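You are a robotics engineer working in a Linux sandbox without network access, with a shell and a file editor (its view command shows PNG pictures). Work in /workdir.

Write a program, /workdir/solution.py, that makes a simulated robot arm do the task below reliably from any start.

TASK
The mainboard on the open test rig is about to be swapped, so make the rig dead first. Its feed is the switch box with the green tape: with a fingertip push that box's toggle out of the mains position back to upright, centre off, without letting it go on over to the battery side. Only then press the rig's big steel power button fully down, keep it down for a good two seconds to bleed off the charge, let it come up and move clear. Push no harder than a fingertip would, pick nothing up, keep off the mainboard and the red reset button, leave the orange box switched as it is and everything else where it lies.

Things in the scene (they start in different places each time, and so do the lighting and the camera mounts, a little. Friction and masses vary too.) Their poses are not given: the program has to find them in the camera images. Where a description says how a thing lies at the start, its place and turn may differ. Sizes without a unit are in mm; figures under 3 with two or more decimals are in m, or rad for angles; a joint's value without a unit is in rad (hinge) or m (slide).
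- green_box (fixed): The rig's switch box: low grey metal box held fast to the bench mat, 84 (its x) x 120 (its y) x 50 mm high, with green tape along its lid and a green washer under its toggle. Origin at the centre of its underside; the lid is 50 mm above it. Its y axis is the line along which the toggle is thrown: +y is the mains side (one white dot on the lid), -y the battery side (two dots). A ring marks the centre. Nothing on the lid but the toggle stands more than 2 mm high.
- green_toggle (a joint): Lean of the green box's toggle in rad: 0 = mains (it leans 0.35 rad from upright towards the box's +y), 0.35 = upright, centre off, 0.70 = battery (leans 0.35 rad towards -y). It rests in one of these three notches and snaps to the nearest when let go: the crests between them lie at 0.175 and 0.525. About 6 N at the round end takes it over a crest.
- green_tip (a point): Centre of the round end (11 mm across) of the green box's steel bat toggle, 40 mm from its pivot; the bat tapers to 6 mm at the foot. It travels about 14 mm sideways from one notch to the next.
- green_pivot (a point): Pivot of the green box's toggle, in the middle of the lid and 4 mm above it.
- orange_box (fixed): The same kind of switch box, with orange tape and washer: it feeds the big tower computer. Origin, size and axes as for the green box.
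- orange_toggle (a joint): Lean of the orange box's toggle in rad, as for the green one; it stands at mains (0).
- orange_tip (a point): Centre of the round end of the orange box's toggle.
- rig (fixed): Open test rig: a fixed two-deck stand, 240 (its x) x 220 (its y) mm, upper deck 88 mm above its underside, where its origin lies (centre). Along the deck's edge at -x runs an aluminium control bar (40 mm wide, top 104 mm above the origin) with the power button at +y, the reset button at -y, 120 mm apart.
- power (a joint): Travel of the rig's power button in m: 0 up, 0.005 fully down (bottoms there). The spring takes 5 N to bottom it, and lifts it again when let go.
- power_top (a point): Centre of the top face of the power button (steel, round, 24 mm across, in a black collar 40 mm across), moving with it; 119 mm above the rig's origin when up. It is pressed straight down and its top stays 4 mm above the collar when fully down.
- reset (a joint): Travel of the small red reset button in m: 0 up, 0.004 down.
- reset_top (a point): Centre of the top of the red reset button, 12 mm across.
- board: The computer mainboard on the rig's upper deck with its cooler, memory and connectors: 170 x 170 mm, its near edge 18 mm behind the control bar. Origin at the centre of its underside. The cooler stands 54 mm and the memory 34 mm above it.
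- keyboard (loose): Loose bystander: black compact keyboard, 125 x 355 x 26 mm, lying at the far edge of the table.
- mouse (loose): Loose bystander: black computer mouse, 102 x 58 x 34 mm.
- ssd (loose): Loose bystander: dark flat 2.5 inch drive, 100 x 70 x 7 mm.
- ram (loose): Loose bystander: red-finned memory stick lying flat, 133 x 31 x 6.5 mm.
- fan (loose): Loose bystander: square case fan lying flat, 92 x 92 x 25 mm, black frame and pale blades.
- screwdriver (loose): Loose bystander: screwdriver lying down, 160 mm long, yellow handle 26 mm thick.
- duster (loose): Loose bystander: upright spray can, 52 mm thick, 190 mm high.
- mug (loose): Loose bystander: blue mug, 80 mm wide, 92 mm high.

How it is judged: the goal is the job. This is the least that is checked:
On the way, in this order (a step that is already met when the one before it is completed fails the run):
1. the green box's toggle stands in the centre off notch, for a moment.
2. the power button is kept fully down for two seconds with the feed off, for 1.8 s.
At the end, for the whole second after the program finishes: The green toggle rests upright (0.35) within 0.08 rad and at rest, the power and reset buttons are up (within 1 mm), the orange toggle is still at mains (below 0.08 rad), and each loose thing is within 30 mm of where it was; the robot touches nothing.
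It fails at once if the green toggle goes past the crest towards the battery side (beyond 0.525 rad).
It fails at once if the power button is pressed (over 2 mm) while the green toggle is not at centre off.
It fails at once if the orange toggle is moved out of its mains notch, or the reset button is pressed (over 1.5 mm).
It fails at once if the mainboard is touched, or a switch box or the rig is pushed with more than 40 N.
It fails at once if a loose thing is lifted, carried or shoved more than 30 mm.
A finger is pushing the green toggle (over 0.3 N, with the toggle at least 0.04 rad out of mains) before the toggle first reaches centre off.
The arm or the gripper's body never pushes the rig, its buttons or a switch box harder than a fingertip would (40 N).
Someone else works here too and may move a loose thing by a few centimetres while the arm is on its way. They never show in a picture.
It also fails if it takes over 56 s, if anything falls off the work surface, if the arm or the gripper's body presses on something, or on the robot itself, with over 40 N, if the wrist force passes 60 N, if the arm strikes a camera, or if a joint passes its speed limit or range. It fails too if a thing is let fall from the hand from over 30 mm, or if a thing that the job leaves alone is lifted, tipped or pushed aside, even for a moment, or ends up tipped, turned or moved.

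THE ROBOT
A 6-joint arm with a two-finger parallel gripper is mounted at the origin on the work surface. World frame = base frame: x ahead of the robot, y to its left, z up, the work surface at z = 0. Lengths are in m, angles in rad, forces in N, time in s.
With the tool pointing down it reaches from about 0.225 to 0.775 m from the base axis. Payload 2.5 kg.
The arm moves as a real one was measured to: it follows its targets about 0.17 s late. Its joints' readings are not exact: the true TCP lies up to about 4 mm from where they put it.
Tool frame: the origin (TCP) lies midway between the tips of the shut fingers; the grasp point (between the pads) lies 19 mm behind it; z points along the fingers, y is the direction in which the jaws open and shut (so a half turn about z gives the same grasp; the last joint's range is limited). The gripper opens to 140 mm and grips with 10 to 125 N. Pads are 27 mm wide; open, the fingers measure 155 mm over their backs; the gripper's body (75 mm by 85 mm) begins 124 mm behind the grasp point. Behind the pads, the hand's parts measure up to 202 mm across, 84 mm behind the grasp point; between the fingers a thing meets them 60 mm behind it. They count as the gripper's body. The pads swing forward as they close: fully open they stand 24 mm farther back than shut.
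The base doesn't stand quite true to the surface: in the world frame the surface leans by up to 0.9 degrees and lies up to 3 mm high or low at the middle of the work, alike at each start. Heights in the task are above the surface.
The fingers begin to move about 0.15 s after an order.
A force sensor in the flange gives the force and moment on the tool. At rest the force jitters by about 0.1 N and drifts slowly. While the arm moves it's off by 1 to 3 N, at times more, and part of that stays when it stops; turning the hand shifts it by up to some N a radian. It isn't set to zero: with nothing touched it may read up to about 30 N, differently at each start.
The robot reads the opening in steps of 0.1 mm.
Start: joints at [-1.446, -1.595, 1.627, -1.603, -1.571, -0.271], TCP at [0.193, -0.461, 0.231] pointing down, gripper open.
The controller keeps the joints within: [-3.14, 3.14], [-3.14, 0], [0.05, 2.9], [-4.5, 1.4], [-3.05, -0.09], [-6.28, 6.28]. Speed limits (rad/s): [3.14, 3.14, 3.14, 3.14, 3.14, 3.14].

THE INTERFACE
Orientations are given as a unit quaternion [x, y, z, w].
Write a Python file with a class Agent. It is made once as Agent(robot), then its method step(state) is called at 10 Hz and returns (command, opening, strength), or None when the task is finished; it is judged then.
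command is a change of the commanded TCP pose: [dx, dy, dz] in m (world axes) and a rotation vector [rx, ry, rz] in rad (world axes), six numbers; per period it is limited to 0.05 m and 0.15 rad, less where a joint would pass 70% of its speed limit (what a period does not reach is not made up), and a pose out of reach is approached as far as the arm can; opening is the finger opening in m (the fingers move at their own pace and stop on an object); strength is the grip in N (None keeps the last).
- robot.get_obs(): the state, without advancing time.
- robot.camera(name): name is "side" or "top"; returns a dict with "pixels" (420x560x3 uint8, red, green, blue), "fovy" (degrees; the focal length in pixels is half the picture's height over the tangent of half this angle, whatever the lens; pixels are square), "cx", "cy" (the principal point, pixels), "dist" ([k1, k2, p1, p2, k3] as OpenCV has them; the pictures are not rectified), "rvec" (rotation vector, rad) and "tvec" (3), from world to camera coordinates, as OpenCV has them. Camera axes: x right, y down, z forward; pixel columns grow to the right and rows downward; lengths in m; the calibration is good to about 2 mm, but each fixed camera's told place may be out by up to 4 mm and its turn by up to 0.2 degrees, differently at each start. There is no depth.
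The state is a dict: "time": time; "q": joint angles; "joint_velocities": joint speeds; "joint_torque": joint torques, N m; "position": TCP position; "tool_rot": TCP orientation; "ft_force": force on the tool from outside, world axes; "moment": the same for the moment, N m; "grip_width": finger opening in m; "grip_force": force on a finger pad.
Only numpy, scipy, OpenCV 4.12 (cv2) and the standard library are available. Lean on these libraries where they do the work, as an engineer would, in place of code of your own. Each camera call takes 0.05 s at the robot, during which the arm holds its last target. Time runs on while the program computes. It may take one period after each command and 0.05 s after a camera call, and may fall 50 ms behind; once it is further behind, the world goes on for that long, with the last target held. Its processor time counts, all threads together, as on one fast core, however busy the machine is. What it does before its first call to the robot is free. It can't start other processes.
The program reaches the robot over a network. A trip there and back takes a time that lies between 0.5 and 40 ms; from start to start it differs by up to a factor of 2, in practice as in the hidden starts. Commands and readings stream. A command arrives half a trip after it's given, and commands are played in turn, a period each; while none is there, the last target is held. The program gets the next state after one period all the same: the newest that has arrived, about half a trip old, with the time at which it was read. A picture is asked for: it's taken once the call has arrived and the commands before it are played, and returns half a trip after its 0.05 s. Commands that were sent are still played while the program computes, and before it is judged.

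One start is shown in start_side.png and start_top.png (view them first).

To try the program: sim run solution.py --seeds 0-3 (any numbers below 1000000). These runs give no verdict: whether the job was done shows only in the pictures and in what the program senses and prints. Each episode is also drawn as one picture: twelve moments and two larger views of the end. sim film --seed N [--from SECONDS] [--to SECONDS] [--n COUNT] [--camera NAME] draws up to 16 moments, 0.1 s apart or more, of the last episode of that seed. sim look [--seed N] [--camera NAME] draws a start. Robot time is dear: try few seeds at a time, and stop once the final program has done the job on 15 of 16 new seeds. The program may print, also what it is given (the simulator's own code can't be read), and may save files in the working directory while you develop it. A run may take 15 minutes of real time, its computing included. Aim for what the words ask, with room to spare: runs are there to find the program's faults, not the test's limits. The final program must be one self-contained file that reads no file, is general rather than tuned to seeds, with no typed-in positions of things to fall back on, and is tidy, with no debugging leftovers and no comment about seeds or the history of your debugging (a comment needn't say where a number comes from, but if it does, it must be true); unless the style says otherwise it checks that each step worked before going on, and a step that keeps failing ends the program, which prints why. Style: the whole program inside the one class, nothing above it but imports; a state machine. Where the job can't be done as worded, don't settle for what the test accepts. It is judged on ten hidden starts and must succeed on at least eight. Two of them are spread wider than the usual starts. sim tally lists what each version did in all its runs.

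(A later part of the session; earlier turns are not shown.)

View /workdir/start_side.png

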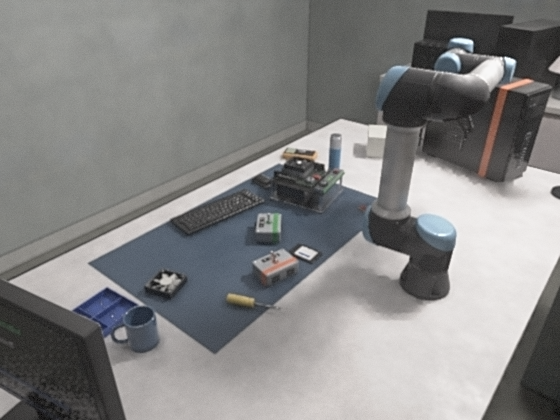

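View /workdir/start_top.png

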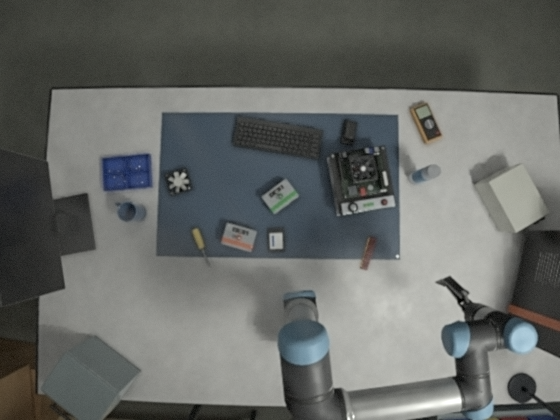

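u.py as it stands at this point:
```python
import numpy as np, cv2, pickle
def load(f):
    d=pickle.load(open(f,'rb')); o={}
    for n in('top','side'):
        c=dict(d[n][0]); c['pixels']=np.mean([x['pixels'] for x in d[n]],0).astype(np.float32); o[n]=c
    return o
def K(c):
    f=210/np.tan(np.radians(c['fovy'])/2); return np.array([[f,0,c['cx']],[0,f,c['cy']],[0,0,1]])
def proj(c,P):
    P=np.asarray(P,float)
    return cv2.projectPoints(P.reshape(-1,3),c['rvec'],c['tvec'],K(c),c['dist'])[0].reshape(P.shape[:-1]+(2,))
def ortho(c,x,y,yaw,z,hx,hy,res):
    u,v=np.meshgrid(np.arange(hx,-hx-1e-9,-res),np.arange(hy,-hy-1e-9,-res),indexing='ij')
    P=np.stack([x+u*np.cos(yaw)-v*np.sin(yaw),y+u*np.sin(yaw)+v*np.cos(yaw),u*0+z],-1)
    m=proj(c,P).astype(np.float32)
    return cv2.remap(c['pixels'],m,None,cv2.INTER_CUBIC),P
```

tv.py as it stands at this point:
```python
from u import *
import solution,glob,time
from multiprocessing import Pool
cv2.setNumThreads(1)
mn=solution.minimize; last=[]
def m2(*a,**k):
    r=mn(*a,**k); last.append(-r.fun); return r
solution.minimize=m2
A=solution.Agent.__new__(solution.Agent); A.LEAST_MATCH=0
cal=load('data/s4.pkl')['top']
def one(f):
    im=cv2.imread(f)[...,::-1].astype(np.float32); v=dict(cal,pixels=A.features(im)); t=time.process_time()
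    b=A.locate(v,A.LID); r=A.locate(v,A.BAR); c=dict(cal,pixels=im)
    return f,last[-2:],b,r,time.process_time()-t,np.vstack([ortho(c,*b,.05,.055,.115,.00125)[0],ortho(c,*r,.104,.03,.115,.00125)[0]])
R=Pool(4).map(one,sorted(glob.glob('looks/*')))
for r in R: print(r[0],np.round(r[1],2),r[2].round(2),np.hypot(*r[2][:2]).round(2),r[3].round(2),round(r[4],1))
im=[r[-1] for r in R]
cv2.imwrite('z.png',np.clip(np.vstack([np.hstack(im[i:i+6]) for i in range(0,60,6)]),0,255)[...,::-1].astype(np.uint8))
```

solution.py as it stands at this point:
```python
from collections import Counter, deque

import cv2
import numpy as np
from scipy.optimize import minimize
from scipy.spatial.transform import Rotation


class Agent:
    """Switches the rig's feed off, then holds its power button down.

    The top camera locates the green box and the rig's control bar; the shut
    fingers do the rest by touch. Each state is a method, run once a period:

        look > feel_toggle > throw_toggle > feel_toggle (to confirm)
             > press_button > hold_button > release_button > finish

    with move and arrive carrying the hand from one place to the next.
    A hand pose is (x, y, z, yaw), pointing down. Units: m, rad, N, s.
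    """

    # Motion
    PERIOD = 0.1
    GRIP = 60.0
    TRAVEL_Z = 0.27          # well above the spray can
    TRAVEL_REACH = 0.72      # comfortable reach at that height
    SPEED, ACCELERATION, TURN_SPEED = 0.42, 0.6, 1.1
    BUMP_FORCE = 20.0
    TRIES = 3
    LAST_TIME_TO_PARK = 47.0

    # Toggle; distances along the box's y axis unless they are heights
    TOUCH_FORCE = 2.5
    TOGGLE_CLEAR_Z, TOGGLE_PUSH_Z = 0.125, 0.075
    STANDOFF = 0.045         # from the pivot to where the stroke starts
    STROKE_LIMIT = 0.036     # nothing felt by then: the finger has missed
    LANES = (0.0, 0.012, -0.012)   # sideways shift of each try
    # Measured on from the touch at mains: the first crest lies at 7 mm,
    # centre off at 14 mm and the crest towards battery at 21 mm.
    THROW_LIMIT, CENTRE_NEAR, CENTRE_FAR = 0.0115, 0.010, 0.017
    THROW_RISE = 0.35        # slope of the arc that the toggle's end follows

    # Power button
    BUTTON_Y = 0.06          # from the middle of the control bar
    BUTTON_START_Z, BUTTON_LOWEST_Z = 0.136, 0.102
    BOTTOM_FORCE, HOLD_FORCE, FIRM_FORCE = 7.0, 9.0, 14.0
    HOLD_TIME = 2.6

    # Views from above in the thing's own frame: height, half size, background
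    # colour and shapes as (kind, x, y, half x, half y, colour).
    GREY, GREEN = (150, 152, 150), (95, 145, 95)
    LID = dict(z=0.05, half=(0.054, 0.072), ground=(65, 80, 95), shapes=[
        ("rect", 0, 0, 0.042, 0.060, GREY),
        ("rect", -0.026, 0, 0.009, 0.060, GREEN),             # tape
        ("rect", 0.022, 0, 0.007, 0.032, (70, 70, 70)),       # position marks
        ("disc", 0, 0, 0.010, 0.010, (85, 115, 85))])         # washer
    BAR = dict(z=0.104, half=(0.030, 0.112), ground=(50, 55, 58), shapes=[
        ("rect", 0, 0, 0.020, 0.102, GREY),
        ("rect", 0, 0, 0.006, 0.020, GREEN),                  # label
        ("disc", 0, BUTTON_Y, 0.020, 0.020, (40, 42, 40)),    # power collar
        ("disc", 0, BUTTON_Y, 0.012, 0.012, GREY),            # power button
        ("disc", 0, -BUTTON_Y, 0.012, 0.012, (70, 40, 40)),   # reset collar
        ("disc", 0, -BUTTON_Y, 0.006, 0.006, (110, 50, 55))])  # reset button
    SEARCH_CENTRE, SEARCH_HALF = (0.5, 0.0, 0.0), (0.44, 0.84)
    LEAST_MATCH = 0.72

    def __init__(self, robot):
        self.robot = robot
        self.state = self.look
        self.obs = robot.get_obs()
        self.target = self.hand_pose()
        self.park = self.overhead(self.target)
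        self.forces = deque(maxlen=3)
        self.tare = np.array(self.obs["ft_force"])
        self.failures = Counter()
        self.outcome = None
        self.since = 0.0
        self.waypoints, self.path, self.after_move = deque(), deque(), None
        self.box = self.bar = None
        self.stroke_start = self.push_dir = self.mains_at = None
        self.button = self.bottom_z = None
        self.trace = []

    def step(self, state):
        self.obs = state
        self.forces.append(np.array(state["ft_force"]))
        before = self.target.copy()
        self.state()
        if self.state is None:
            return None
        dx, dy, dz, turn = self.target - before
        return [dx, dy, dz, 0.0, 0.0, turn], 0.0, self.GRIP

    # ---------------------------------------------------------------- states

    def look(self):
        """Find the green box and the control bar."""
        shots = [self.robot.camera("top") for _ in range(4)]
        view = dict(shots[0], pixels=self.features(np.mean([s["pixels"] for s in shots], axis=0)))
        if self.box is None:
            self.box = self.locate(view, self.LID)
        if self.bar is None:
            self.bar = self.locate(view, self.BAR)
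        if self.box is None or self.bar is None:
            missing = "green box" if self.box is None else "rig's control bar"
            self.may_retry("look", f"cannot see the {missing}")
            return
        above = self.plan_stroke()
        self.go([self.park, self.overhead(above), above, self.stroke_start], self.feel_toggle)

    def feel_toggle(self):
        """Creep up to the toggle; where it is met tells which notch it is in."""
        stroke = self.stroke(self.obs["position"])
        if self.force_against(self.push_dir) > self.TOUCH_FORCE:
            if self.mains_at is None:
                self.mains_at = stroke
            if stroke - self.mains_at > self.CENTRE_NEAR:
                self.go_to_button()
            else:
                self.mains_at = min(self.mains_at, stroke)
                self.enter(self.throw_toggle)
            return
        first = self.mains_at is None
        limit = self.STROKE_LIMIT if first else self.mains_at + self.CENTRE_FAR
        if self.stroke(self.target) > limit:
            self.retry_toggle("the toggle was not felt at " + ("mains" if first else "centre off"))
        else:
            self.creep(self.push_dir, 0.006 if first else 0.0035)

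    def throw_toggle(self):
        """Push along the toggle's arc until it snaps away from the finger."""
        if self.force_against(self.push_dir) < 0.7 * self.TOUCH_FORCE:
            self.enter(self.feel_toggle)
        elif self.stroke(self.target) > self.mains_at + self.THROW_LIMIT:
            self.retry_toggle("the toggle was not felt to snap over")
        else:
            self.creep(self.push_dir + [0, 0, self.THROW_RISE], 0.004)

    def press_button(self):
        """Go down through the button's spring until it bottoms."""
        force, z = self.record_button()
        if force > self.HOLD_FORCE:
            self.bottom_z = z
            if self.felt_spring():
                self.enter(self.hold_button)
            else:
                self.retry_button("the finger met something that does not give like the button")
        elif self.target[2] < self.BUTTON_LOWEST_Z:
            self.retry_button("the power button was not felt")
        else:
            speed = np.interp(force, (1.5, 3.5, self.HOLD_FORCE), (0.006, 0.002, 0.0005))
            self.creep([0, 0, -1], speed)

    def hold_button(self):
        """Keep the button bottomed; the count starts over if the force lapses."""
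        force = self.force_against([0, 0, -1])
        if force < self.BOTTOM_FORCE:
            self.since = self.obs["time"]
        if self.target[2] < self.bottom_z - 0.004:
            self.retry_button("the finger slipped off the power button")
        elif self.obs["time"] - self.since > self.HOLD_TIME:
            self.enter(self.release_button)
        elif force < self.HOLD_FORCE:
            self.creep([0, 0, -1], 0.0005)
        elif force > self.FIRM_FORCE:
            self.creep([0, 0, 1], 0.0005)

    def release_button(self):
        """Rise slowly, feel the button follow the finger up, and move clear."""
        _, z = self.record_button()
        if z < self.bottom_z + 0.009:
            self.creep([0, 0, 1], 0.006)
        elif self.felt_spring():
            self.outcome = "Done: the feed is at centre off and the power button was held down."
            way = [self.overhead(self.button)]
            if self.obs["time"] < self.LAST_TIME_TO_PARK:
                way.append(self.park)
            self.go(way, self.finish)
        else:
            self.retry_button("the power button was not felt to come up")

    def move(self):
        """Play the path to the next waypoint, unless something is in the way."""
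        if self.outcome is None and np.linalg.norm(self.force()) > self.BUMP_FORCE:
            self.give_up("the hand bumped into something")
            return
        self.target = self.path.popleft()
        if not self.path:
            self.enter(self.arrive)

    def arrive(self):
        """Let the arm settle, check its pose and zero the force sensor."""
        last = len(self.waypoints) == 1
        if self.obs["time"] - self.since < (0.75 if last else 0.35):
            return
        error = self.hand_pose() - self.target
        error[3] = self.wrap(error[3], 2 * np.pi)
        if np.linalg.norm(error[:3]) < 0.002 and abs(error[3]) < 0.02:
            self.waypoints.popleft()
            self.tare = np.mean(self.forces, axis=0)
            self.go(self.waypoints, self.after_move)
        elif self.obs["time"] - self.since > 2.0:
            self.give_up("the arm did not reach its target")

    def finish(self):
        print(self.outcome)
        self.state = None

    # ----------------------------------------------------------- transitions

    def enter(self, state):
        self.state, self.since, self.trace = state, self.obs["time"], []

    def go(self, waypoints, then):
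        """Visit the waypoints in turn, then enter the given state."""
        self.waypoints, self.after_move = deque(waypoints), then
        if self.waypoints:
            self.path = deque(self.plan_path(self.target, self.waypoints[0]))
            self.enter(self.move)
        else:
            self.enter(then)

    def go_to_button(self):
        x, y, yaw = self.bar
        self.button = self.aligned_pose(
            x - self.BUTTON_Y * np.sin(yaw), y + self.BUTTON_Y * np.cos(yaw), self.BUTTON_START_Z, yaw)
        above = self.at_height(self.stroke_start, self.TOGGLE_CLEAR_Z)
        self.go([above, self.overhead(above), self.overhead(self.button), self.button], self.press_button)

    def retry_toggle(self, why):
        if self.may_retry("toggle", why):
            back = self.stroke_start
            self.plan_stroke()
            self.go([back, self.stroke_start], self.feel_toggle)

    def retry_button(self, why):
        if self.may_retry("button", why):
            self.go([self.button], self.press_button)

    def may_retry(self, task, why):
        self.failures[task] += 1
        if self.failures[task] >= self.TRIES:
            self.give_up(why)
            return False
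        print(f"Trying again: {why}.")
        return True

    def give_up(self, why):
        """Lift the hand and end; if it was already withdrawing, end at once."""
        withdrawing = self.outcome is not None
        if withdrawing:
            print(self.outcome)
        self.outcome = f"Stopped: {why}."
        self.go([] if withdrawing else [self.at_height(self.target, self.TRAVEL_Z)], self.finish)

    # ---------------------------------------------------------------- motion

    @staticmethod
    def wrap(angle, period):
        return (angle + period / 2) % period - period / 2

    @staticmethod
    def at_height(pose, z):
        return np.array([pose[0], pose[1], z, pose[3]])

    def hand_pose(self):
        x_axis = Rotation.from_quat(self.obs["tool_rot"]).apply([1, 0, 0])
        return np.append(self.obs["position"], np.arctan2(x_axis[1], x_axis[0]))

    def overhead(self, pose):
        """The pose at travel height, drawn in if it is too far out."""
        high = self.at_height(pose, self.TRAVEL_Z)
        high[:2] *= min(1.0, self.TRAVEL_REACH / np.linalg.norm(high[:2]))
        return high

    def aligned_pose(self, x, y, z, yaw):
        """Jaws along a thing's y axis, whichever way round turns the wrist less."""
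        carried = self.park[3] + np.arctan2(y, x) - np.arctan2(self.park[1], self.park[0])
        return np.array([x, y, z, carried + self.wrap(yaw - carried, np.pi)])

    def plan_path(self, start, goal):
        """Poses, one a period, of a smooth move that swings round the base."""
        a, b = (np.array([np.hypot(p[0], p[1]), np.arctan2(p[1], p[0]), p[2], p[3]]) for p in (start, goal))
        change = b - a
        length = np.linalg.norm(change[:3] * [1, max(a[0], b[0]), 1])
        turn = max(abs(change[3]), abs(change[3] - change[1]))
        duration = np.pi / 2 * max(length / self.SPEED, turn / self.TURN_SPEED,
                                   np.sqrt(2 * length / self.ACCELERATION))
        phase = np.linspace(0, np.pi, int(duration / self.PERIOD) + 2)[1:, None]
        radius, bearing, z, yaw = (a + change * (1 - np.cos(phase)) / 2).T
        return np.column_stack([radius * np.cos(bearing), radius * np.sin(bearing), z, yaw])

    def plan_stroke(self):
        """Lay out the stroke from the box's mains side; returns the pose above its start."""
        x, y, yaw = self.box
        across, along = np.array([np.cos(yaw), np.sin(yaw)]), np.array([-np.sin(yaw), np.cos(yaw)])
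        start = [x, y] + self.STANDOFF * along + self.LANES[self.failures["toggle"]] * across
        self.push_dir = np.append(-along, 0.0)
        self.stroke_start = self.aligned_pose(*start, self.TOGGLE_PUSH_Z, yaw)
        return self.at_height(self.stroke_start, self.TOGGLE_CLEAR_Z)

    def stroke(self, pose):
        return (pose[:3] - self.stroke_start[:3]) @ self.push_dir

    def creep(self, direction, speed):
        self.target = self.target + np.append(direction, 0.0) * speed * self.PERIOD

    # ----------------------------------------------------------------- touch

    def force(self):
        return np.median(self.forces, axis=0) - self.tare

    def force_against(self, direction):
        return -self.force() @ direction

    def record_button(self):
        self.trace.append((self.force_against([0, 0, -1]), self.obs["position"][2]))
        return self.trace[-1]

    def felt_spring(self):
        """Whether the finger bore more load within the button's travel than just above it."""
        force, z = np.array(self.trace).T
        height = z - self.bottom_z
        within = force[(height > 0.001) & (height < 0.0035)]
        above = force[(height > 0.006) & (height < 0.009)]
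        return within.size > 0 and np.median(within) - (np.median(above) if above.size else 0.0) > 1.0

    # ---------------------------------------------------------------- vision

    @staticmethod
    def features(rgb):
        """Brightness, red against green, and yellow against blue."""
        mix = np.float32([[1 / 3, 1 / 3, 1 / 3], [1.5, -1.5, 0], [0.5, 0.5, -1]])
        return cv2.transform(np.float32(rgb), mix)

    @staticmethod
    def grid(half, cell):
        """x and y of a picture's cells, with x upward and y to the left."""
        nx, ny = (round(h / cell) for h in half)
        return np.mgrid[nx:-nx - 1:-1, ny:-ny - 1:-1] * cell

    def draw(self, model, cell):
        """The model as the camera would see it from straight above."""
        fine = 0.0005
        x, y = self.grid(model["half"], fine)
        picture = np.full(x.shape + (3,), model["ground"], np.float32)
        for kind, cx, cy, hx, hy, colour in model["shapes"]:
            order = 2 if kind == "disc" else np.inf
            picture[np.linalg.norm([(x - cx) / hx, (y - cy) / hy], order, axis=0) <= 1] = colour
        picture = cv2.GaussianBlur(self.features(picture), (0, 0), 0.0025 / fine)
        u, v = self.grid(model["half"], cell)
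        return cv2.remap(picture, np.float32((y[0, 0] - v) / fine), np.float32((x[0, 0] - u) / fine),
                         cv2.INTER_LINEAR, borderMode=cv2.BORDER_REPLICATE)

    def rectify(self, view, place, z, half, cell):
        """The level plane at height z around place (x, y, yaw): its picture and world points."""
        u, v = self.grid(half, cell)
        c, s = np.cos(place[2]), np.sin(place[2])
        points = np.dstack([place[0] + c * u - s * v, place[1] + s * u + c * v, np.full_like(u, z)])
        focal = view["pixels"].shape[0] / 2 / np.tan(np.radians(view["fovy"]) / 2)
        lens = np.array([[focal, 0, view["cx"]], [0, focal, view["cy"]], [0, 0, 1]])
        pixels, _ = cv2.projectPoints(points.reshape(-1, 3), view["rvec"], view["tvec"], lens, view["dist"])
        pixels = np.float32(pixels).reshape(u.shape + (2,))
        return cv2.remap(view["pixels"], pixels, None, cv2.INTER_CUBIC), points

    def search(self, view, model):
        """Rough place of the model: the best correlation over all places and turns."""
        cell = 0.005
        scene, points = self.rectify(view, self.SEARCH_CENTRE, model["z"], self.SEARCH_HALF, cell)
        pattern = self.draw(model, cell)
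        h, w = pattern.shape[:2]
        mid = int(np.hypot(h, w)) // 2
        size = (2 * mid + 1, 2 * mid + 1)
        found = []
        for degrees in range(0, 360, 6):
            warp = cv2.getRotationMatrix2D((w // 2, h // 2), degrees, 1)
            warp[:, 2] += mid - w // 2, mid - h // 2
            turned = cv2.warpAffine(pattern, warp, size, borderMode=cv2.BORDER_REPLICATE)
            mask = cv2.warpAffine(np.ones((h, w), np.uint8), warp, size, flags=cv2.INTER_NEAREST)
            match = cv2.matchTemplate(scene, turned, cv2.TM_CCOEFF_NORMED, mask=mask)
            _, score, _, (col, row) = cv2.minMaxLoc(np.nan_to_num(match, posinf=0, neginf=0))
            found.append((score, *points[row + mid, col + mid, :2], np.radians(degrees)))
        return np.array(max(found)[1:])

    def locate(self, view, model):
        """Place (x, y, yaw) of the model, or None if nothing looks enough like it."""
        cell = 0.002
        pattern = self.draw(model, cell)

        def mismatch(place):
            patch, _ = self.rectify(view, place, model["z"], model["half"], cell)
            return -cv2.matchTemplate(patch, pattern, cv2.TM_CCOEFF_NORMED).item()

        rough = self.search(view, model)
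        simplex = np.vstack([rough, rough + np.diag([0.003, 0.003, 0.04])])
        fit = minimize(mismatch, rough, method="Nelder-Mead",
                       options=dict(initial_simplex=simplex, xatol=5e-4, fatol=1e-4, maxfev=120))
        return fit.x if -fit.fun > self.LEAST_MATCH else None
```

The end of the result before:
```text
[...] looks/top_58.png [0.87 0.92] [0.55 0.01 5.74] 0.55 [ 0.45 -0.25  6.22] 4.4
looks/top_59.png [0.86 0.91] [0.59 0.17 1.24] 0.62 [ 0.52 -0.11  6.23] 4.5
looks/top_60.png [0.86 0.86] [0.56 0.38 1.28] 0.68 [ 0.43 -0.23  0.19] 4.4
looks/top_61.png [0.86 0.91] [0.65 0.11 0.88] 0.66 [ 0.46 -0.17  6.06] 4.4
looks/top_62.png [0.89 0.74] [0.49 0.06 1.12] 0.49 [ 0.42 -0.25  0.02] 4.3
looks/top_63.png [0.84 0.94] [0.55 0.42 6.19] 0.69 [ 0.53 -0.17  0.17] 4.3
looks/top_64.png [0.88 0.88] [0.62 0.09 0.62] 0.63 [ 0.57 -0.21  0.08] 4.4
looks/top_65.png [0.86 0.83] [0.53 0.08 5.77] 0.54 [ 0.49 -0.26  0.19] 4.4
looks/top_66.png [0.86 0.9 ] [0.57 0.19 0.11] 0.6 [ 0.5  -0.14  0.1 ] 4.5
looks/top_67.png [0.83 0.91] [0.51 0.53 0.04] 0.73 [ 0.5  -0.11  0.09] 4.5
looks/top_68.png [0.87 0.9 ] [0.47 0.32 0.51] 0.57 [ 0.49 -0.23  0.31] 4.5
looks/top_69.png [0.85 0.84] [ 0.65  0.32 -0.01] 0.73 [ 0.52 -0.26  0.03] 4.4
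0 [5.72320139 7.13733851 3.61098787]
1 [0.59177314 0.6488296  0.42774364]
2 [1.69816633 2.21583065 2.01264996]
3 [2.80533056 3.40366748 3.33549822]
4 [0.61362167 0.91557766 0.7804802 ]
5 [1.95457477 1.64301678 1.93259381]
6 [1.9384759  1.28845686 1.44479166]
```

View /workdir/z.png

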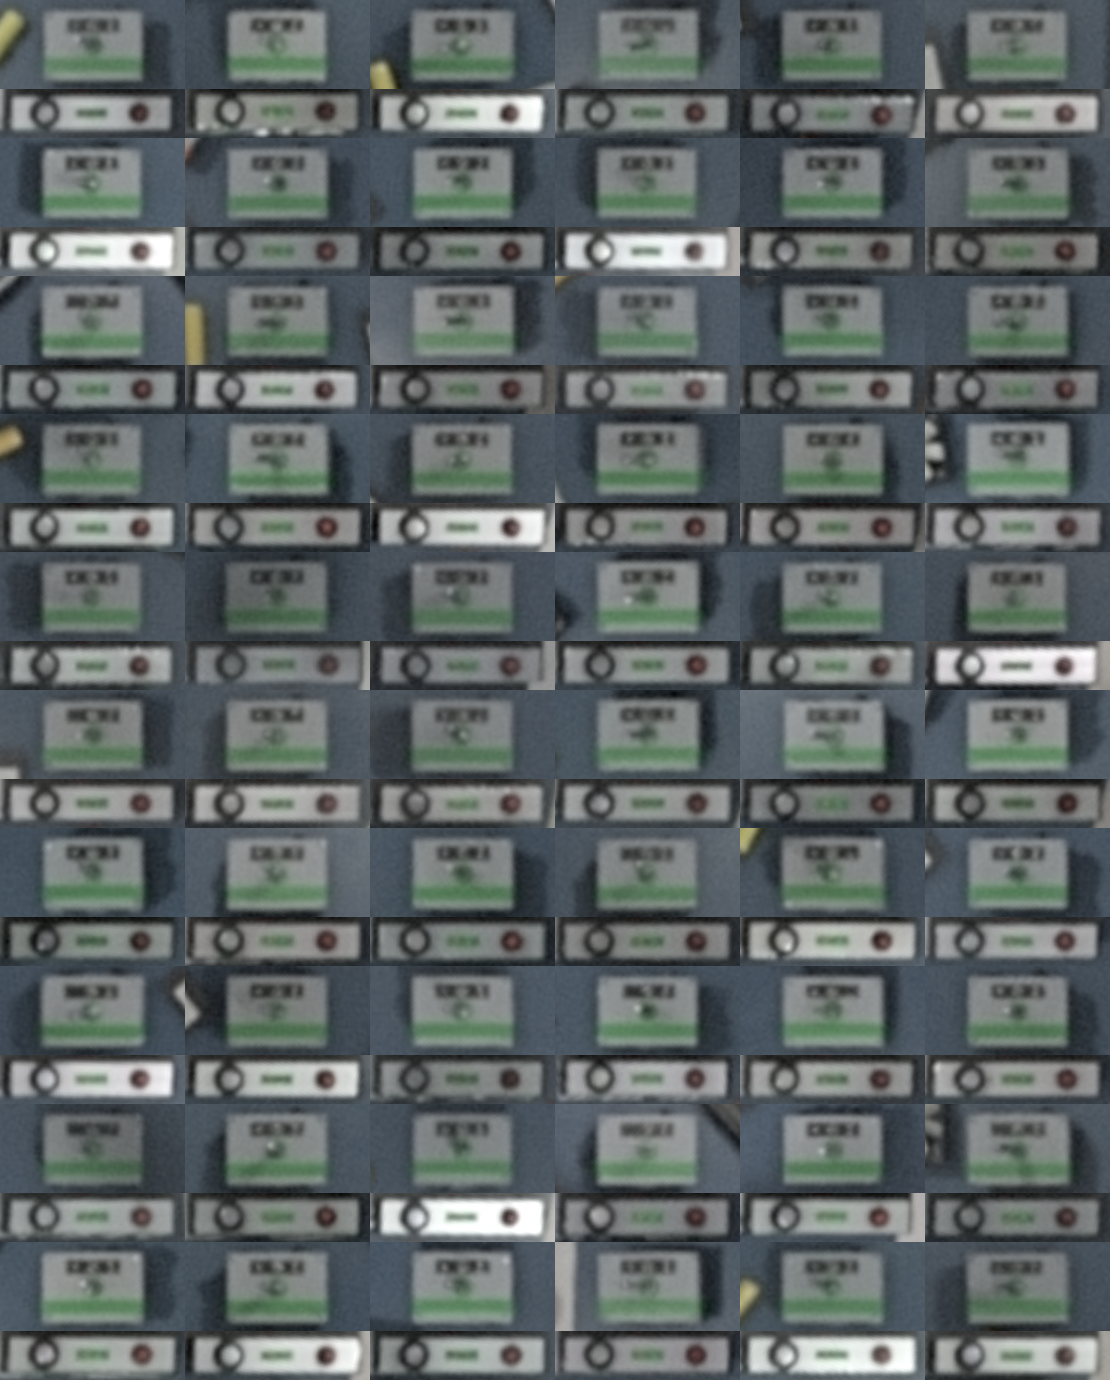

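```bash
cd /workdir; cat > tm.py <<'E'
from u import *
import glob
from multiprocessing import Pool
cv2.setNumThreads(1)
src=open('solution.py').read().replace("return np.array(max(found)[1:])","self.found=found; return np.array(max(found)[1:])").replace("return fit.x if","self.sc=-fit.fun; return fit.x if")
exec(src); A=Agent.__new__(Agent); A.LEAST_MATCH=0
cal=load('data/s4.pkl')['top']
def one(a):
    f,n,h=a; v=dict(cal,pixels=A.features(cv2.imread(f)[...,::-1])); p=A.locate(v,dict(getattr(A,n),half=h)); o=sorted(A.found)[::-1]; b=o[0]
    sec=[q for q in o if np.hypot(q[1]-b[1],q[2]-b[2])>.04 or np.cos(q[3]-b[3])<.7][0]
    return A.sc,b[0],sec[0],b[0]-sec[0],*p
P=Pool(4); ref=None
for n,h in [('BAR',(.03,.112)),('BAR',(.03,.095)),('BAR',(.025,.095)),('BAR',(.02,.095)),('BAR',(.015,.095)),('LID',(.054,.072)),('LID',(.045,.065))]:
    R=np.array(P.map(one,[(f,n,h) for f in sorted(glob.glob('looks/*'))]))
    if ref is None or h==(.054,.072): ref=R
    print(n,h,R.min(0)[:4].round(2),R.max(0)[:4].round(2),abs(R-ref).max(0)[4:6].round(4))
E
python3 tm.py
```

```text
BAR (0.03, 0.112) [0.74 0.71 0.51 0.14] [0.94 0.93 0.71 0.25] [0. 0.]
BAR (0.03, 0.095) [0.77 0.74 0.57 0.16] [0.94 0.94 0.71 0.28] [0.0005 0.0023]
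BAR (0.025, 0.095) [0.75 0.67 0.48 0.17] [0.94 0.93 0.6  0.37] [0.0019 0.0023]
BAR (0.02, 0.095) [0.75 0.62 0.48 0.12] [0.89 0.83 0.53 0.34] [0.0017 0.0022]
BAR (0.015, 0.095) [0.77 0.72 0.47 0.23] [0.93 0.91 0.57 0.43] [0.0026 0.0024]
LID (0.054, 0.072) [0.8  0.8  0.53 0.16] [0.89 0.89 0.65 0.33] [0. 0.]
LID (0.045, 0.065) [0.81 0.78 0.43 0.31] [0.9  0.89 0.51 0.42] [0.0009 0.0009]
```

```bash
cd /workdir; sed -i 's/half=(0.054, 0.072)/half=(0.045, 0.065)/; s/half=(0.030, 0.112)/half=(0.025, 0.095)/; s/LEAST_MATCH = 0.72/LEAST_MATCH = 0.64/' solution.py; grep -n "half=(\|LEAST_MATCH =" solution.py
cat > wrap.txt <<'E'

import pickle
Base=Agent
class Agent(Base):
    def snap(s):
        o={}
        for n in('top','side'):
            f=[s.robot.camera(n) for _ in range(3)]; c=f[0]; c['pixels']=np.mean([x['pixels'] for x in f],0).astype(np.float32); o[n]=c
        return o
    def step(s,st):
        if not hasattr(s,'log'): s.log=[]; s.pics=[s.snap()]
        n=s.state.__name__; r=Base.step(s,st)
        s.log.append((n,st['time'],st['position'],s.target.copy(),st['ft_force']-s.tare))
        m=s.state.__name__ if s.state else None
        if m!=n and not(n in('move','arrive') and m in('move','arrive')): print(round(st['time'],1),n,'>',m,'stroke',round(s.stroke(st['position'])*1e3,1),'z',round(st['position'][2]*1e3,1),s.force().round(1))
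        if r is None:
            s.pics.append(s.snap()); k=int(s.box[0]*1e4); print('file',k,'max move force',max(np.linalg.norm(l[4]) for l in s.log if l[0]=='move').round(1))
            pickle.dump((s.log,s.box,s.stroke_start,s.push_dir,s.pics),open(f'/workdir/data/d_{k}.pkl','wb'))
        return r
E
cat solution.py wrap.txt > dev.py; sim run dev.py --seeds 1-3; sim run dev.py --seeds 67
```

```text
52:    LID = dict(z=0.05, half=(0.045, 0.065), ground=(65, 80, 95), shapes=[
57:    BAR = dict(z=0.104, half=(0.025, 0.095), ground=(50, 55, 58), shapes=[
65:    LEAST_MATCH = 0.64
seed 1: ran (45.71 s, 3.73 s of it while the program computed)
  peaks (forces smoothed over 0.04 s; joint_speed as a share of its limit): {'wrist_N': 15.16, 'joint_speed': 0.24}
  printed:
    0.0 look > move stroke 897.6 z 231.2 [0. 0. 0.]
    14.0 arrive > feel_toggle stroke 0.0 z 75.0 [ 0.   0.  -0.1]
    18.6 feel_toggle > throw_toggle stroke 25.5 z 75.2 [-0.9  2.7  1.2]
    20.2 throw_toggle > feel_toggle stroke 32.3 z 76.9 [-0.8  0.9  0.7]
    22.4 feel_toggle > move stroke 39.3 z 77.2 [-0.3  2.7  0.1]
    29.8 arrive > press_button stroke 521.2 z 136.0 [ 0.   0.2 -0. ]
    34.8 press_button > hold_button stroke 521.3 z 113.2 [-4.5  1.1 10.8]
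    37.5 hold_button > release_button stroke 521.3 z 113.2 [-5.7  1.7 13.2]
    39.4 release_button > move stroke 521.2 z 122.3 [ 0.2  0.6 -0.9]
    43.9 arrive > finish stroke 897.6 z 270.0 [ 0.  -0.1 -0.1]
    Done: the feed is at centre off and the power button was held down.
    44.0 finish > None stroke 897.6 z 270.0 [0.  0.2 0.2]
    file 5405 max move force 5.8
seed 2: ran (43.63 s, 3.88 s of it while the program computed)
  peaks (forces smoothed over 0.04 s; joint_speed as a share of its limit): {'wrist_N': 14.81, 'joint_speed': 0.35}
  printed:
    0.0 look > move stroke 827.3 z 231.2 [0. 0. 0.]
    13.0 arrive > feel_toggle stroke 0.0 z 75.0 [ 0.1 -0.  -0.1]
    17.4 feel_toggle > throw_toggle stroke 24.3 z 75.3 [ 1.9  2.9 -0.1]
    19.0 throw_toggle > feel_toggle stroke 31.1 z 76.9 [ 0.4  1.6 -0.6]
    21.0 feel_toggle > move stroke 37.6 z 77.2 [ 1.6  2.2 -1.2]
    28.5 arrive > press_button stroke 488.3 z 136.0 [ 0.1 -0.1 -0. ]
    33.3 press_button > hold_button stroke 488.3 z 112.9 [-4.2  2.1  9.6]
    35.9 hold_button > release_button stroke 488.3 z 112.9 [-4.8  2.8 11.9]
    37.8 release_button > move stroke 488.3 z 122.1 [ 0.2 -0.3 -0.3]
    41.9 arrive > finish stroke 827.3 z 270.0 [ 0.  -0.  -0.1]
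    Done: the feed is at centre off and the power button was held down.
    42.0 finish > None stroke 827.3 z 270.0 [-0.3 -0.  -0.1]
    file 4538 max move force 4.4
seed 3: ran (43.87 s, 3.82 s of it while the program computed)
  peaks (forces smoothed over 0.04 s; joint_speed as a share of its limit): {'wrist_N': 13.58, 'joint_speed': 0.33}
  printed:
    0.0 look > move stroke 897.3 z 231.2 [0. 0. 0.]
    13.4 arrive > feel_toggle stroke 0.0 z 75.0 [-0.  -0.  -0.1]
    16.6 feel_toggle > throw_toggle stroke 17.0 z 75.3 [0.7 2.9 1.5]
    18.2 throw_toggle > feel_toggle stroke 23.9 z 76.9 [ 1.  -0.3  0.2]
    20.3 feel_toggle > move stroke 30.6 z 77.2 [0.8 2.7 0. ]
    27.6 arrive > press_button stroke 556.8 z 136.0 [-0.1 -0.  -0. ]
    32.9 press_button > hold_button stroke 556.8 z 112.9 [-4.   1.9 10.3]
    35.5 hold_button > release_button stroke 556.9 z 112.9 [-4.7  2.6 12.8]
    37.5 release_button > move stroke 556.8 z 122.4 [ 0.5  0.4 -0. ]
    42.1 arrive > finish stroke 897.3 z 270.0 [-0.   0.2 -0. ]
    Done: the feed is at centre off and the power button was held down.
    42.2 finish > None stroke 897.3 z 270.0 [-0.1  0.2 -0. ]
    file 4880 max move force 3.9
seed 1 drawn, picture: /workdir/pics/film_12_1.png
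seed 2 drawn, picture: /workdir/pics/film_12_2.png
seed 3 drawn, picture: /workdir/pics/film_12_3.png
3 run
seed 67: ran (45.62 s, 3.66 s of it while the program computed)
  peaks (forces smoothed over 0.04 s; joint_speed as a share of its limit): {'wrist_N': 14.51, 'joint_speed': 0.25}
  printed:
    0.0 look > move stroke 990.0 z 231.2 [0. 0. 0.]
    14.2 arrive > feel_toggle stroke -0.0 z 75.0 [-0. -0. -0.]
    18.4 feel_toggle > throw_toggle stroke 23.0 z 75.3 [0.3 3.1 1.1]
    20.0 throw_toggle > feel_toggle stroke 29.9 z 76.9 [ 0.2  0.7 -0.6]
    22.1 feel_toggle > move stroke 36.6 z 77.2 [ 0.7  2.6 -0.8]
    29.8 arrive > press_button stroke 603.7 z 136.0 [ 0.1  0.  -0.1]
    35.0 press_button > hold_button stroke 603.8 z 113.2 [-3.5  0.5 11.1]
    37.6 hold_button > release_button stroke 603.8 z 113.1 [-4.9  0.8 13.6]
    39.5 release_button > move stroke 603.7 z 122.2 [ 0.6 -0.6 -0.7]
    43.9 arrive > finish stroke 990.0 z 270.0 [-0.1 -0.1  0.1]
    Done: the feed is at centre off and the power button was held down.
    44.0 finish > None stroke 990.0 z 270.0 [-0.1  0.2  0.1]
    file 5148 max move force 3.9
seed 67 drawn, picture: /workdir/pics/film_13_67.png
1 run
```

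```bash
cd /workdir; cat > q.py <<'E'
from u import *
import sys
np.set_printoptions(linewidth=200,suppress=True)
r=[]
for k in sys.argv[1:]:
  L,box,ss,d,p=pickle.load(open(f'data/d_{k}.pkl','rb'))
  T=[l for l in L if 'toggle' in l[0]]
  print(k,np.array([-l[4]@d for l in T]).round(1)); print(' z',np.array([l[4][2] for l in T if l[0]=='throw_toggle']).round(1))
  print(' btn',np.array([l[4][2] for l in L if 'button' in l[0]]).round(1))
  row=[]
  for n in ('side','top'):
    u,v=proj(p[0][n],[*box[:2],.07]).astype(int)
    for q in p:
      im=np.clip(cv2.resize(q[n]['pixels'][v-18:v+18,u-18:u+18],None,fx=8,fy=8,interpolation=cv2.INTER_CUBIC),0,255).astype(np.uint8)
      for a,c in((.35,(255,0,0)),(0,(0,0,255)),(-.35,(255,255,0))):
        w=proj(q[n],np.r_[box[:2],.054+.04*np.cos(a)]-d*.04*np.sin(a)); cv2.circle(im,tuple(((w-[u-18,v-18]+.5)*8).astype(int).tolist()),2,c,-1)
      row.append(im)
  r.append(np.hstack(row))
cv2.imwrite('z.png',np.vstack(r)[...,::-1])
E
python3 q.py 5405 4538 4880 5148
```

View /workdir/z.png

View /workdir/pics/film_13_67.png

```text
5405 [ 0.1  0.5  0.3  0.3  0.5  0.7  0.1  0.5  0.8  0.2 -0.2  0.3 -0.  -0.1 -0.1 -0.1  0.5 -0.   0.1  0.2 -0.1  0.3 -0.   0.1  0.2  0.3  0.5  0.2  0.3 -0.2  0.3  0.7  0.2  0.3  0.5  0.5  1.1  1.2  0.7
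  0.8  0.   0.2  0.2  1.8  2.8  3.5  4.6  5.1  4.8  5.1  5.6  6.6  6.8  6.9  6.2  6.3  6.2  5.6  5.1  3.7  1.  -0.3  0.2  0.1  0.  -0.2 -0.4 -0.6 -0.3 -0.4 -0.7 -0.7 -0.1 -0.2 -0.1  0.1 -0.   0.4
  0.3  1.2  1.9  2.   2.7  3.1]
 z [ 2.   1.9  2.1  1.7  1.9  1.8  1.3  1.1  1.4  1.8  1.9  2.1  2.4  3.4  0.7 -0.6]
 btn [ 0.3  0.2  0.1 -0.4 -0.3  0.1 -0.1 -0.1 -0.3 -0.3 -0.8 -0.3 -0.6 -0.1 -0.1  0.1 -0.2 -0.1 -0.   0.2 -0.5  0.1 -0.5 -0.  -0.2  0.   0.4  0.   0.3  0.   0.5  1.2  1.6  2.5  2.9  2.6  3.4  3.9  3.6
  3.8  3.5  3.7  4.2  4.6  4.5  5.   6.5  8.8 10.8 12.7 13.4 13.7 13.7 14.1 13.9 14.2 13.7 13.6 13.  13.  13.5 13.2 13.3 13.4 13.4 13.3 13.8 13.1 13.3 13.4 13.5 13.3 13.6 13.5 13.3 13.2 13.1 13.2
 12.3  6.7  4.8  4.   3.8  2.6  2.1  1.7  1.3  0.9  0.8 -0.7 -0.5 -0.4 -0.5 -0.6 -0.9 -1. ]
4538 [-0.2 -0.   0.5  0.3  0.2  0.   0.7  1.3  0.8  0.9  0.8  1.2  0.9  0.9  1.1  1.1  1.5  1.1  1.   0.7  1.2  1.   0.7  1.3  0.9  1.1  1.6  1.2  1.   1.1  1.1  1.   0.4  1.   1.3  1.2  0.7  0.6  0.3
  0.5  1.2  1.9  3.4  4.6  5.5  6.1  6.5  6.6  7.2  7.3  8.   7.9  8.6  8.3  7.7  7.1  5.6  5.   1.   1.5  0.9  1.1  0.7  1.4  1.4  1.3  0.8  1.1  1.2  1.   1.1  0.8  0.9  0.9  0.9  0.9  1.7  2.1
  2.7  3.3]
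 z [ 0.5  0.8  0.9  0.9  0.8  1.1  1.   1.2  1.6  1.7  1.7  2.2  3.1  3.6 -0.8 -0.6]
 btn [ 0.4  0.5  0.1  0.3  0.2  0.3  0.4 -0.3  0.6  0.7  0.3  0.5  0.1  0.4  0.6 -0.1  0.3  0.5  0.2  0.4  0.2  0.3  0.3  0.2  0.2  0.1  0.2  0.   0.4 -0.  -0.5  0.7  1.2  1.5  1.9  2.4  2.8  3.1  3.6
  4.3  4.4  4.3  4.9  4.7  4.8  7.6  9.6 11.7 13.2 13.7 13.8 13.4 14.5 14.  14.  13.4 12.4 11.8 12.3 11.9 11.9 12.  11.7 12.  12.  11.7 11.4 11.5 11.8 11.6 11.8 11.6 12.  11.9 11.4 10.7  4.5  4.2
  4.1  3.8  2.9  2.8  1.9  1.2  1.2  0.7 -0.7 -0.8 -0.6 -0.5  0.1 -0.3 -0.4]
4880 [-0.   0.1  0.3 -0.6  0.   0.   0.5  0.6  0.6  0.3  0.1  0.2  0.5  0.  -0.3  0.3 -0.4  0.2 -0.2 -0.2  0.1 -0.3  0.2  0.4  0.1 -0.3 -0.1 -0.1  0.9  1.8  2.9  4.3  5.   5.4  5.9  6.4  7.1  7.5  7.7
  7.8  7.9  7.9  6.9  6.8  5.6  2.6 -0.6 -0.1 -0.2 -0.2 -0.5 -0.3  0.1  0.2  0.   0.5  0.1 -0.1 -0.  -0.   0.2 -0.  -0.2  0.1  0.9  1.7  2.5  2.9  2.8]
 z [2.6 2.5 2.  2.3 2.2 2.1 1.8 2.4 2.5 2.5 2.9 3.6 3.9 2.6 0.2 0.1]
 btn [ 0.1 -0.3  0.2  0.5  0.2  0.2  0.5  0.3 -0.1 -0.2  0.2  0.4 -0.1 -0.2  0.4  0.1  0.4  0.4  0.4  0.5  0.5  0.2  0.8  1.4  1.2  1.2  0.6  0.2  0.3  0.1  0.4  0.6  1.8  2.8  2.7  3.1  3.2  3.2  3.5
  3.9  4.   4.6  4.5  4.3  4.5  4.7  4.7  4.6  5.1  6.8  8.4 10.3 11.2 12.1 12.7 12.8 12.6 13.  13.  12.8 12.6 12.9 12.7 12.7 12.9 13.  13.  12.8 13.  12.6 13.3 12.4 12.9 12.9 13.  12.5 12.8 13.1
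 12.8 13.  12.3  7.9  5.1  4.1  4.   3.2  2.7  2.5  2.   1.9  1.4 -0.4 -0.5 -0.3 -0.4 -0.5 -0.1  0.3 -0. ]
5148 [ 0.2  0.3 -0.  -0.5  0.6  0.3  0.   0.4  0.3 -0.   0.6  0.7 -0.2  0.4  0.1  0.4  0.5  0.9  0.4  0.5  0.1  0.4  0.8  0.4  0.9  0.7  0.6  0.3  0.5  0.1  0.5  0.5  0.5  0.8  0.5  0.8  1.   0.7  1.3
  2.1  3.1  4.6  5.5  5.7  6.   6.   6.5  7.3  7.5  7.6  7.9  7.5  6.8  5.8  4.3  2.   0.5  0.7  0.7  0.5  0.4  0.6  0.5  0.3  0.1  0.4  0.1  0.5  0.7  0.2  0.5  0.6  0.9  0.8  1.3  2.2  2.1  2.6
  3.5]
 z [ 2.   1.6  1.5  1.3  1.5  1.3  0.7  1.4  0.8  1.3  1.   1.9  2.5  0.3 -0.7 -0.6]
 btn [ 0.   0.2 -0.1  0.5  0.3  0.3  0.8  0.4  0.1 -0.3 -0.1  0.4 -0.2 -0.4 -0.3  0.6  0.2  0.3  0.3  0.4  0.3  0.2 -0.   0.1  0.1  0.2 -0.2  0.2  0.5  0.8  0.4  0.3  2.5  2.6  2.5  3.2  3.7  3.5  3.4
  3.6  3.8  4.2  4.9  4.6  4.8  4.7  4.9  4.8  7.   8.8 11.1 12.3 13.2 13.8 13.6 13.6 13.6 13.6 13.5 13.5 13.6 13.4 13.6 14.1 13.7 13.7 13.7 13.4 13.7 13.4 13.4 13.7 13.7 13.5 13.3 13.4 13.6 13.8
 13.7 12.4  6.9  4.4  4.2  3.4  3.3  2.5  2.4  2.   1.7  0.9 -0.7 -0.5 -0.5 -0.9 -0.3 -0.7 -0.7]
```

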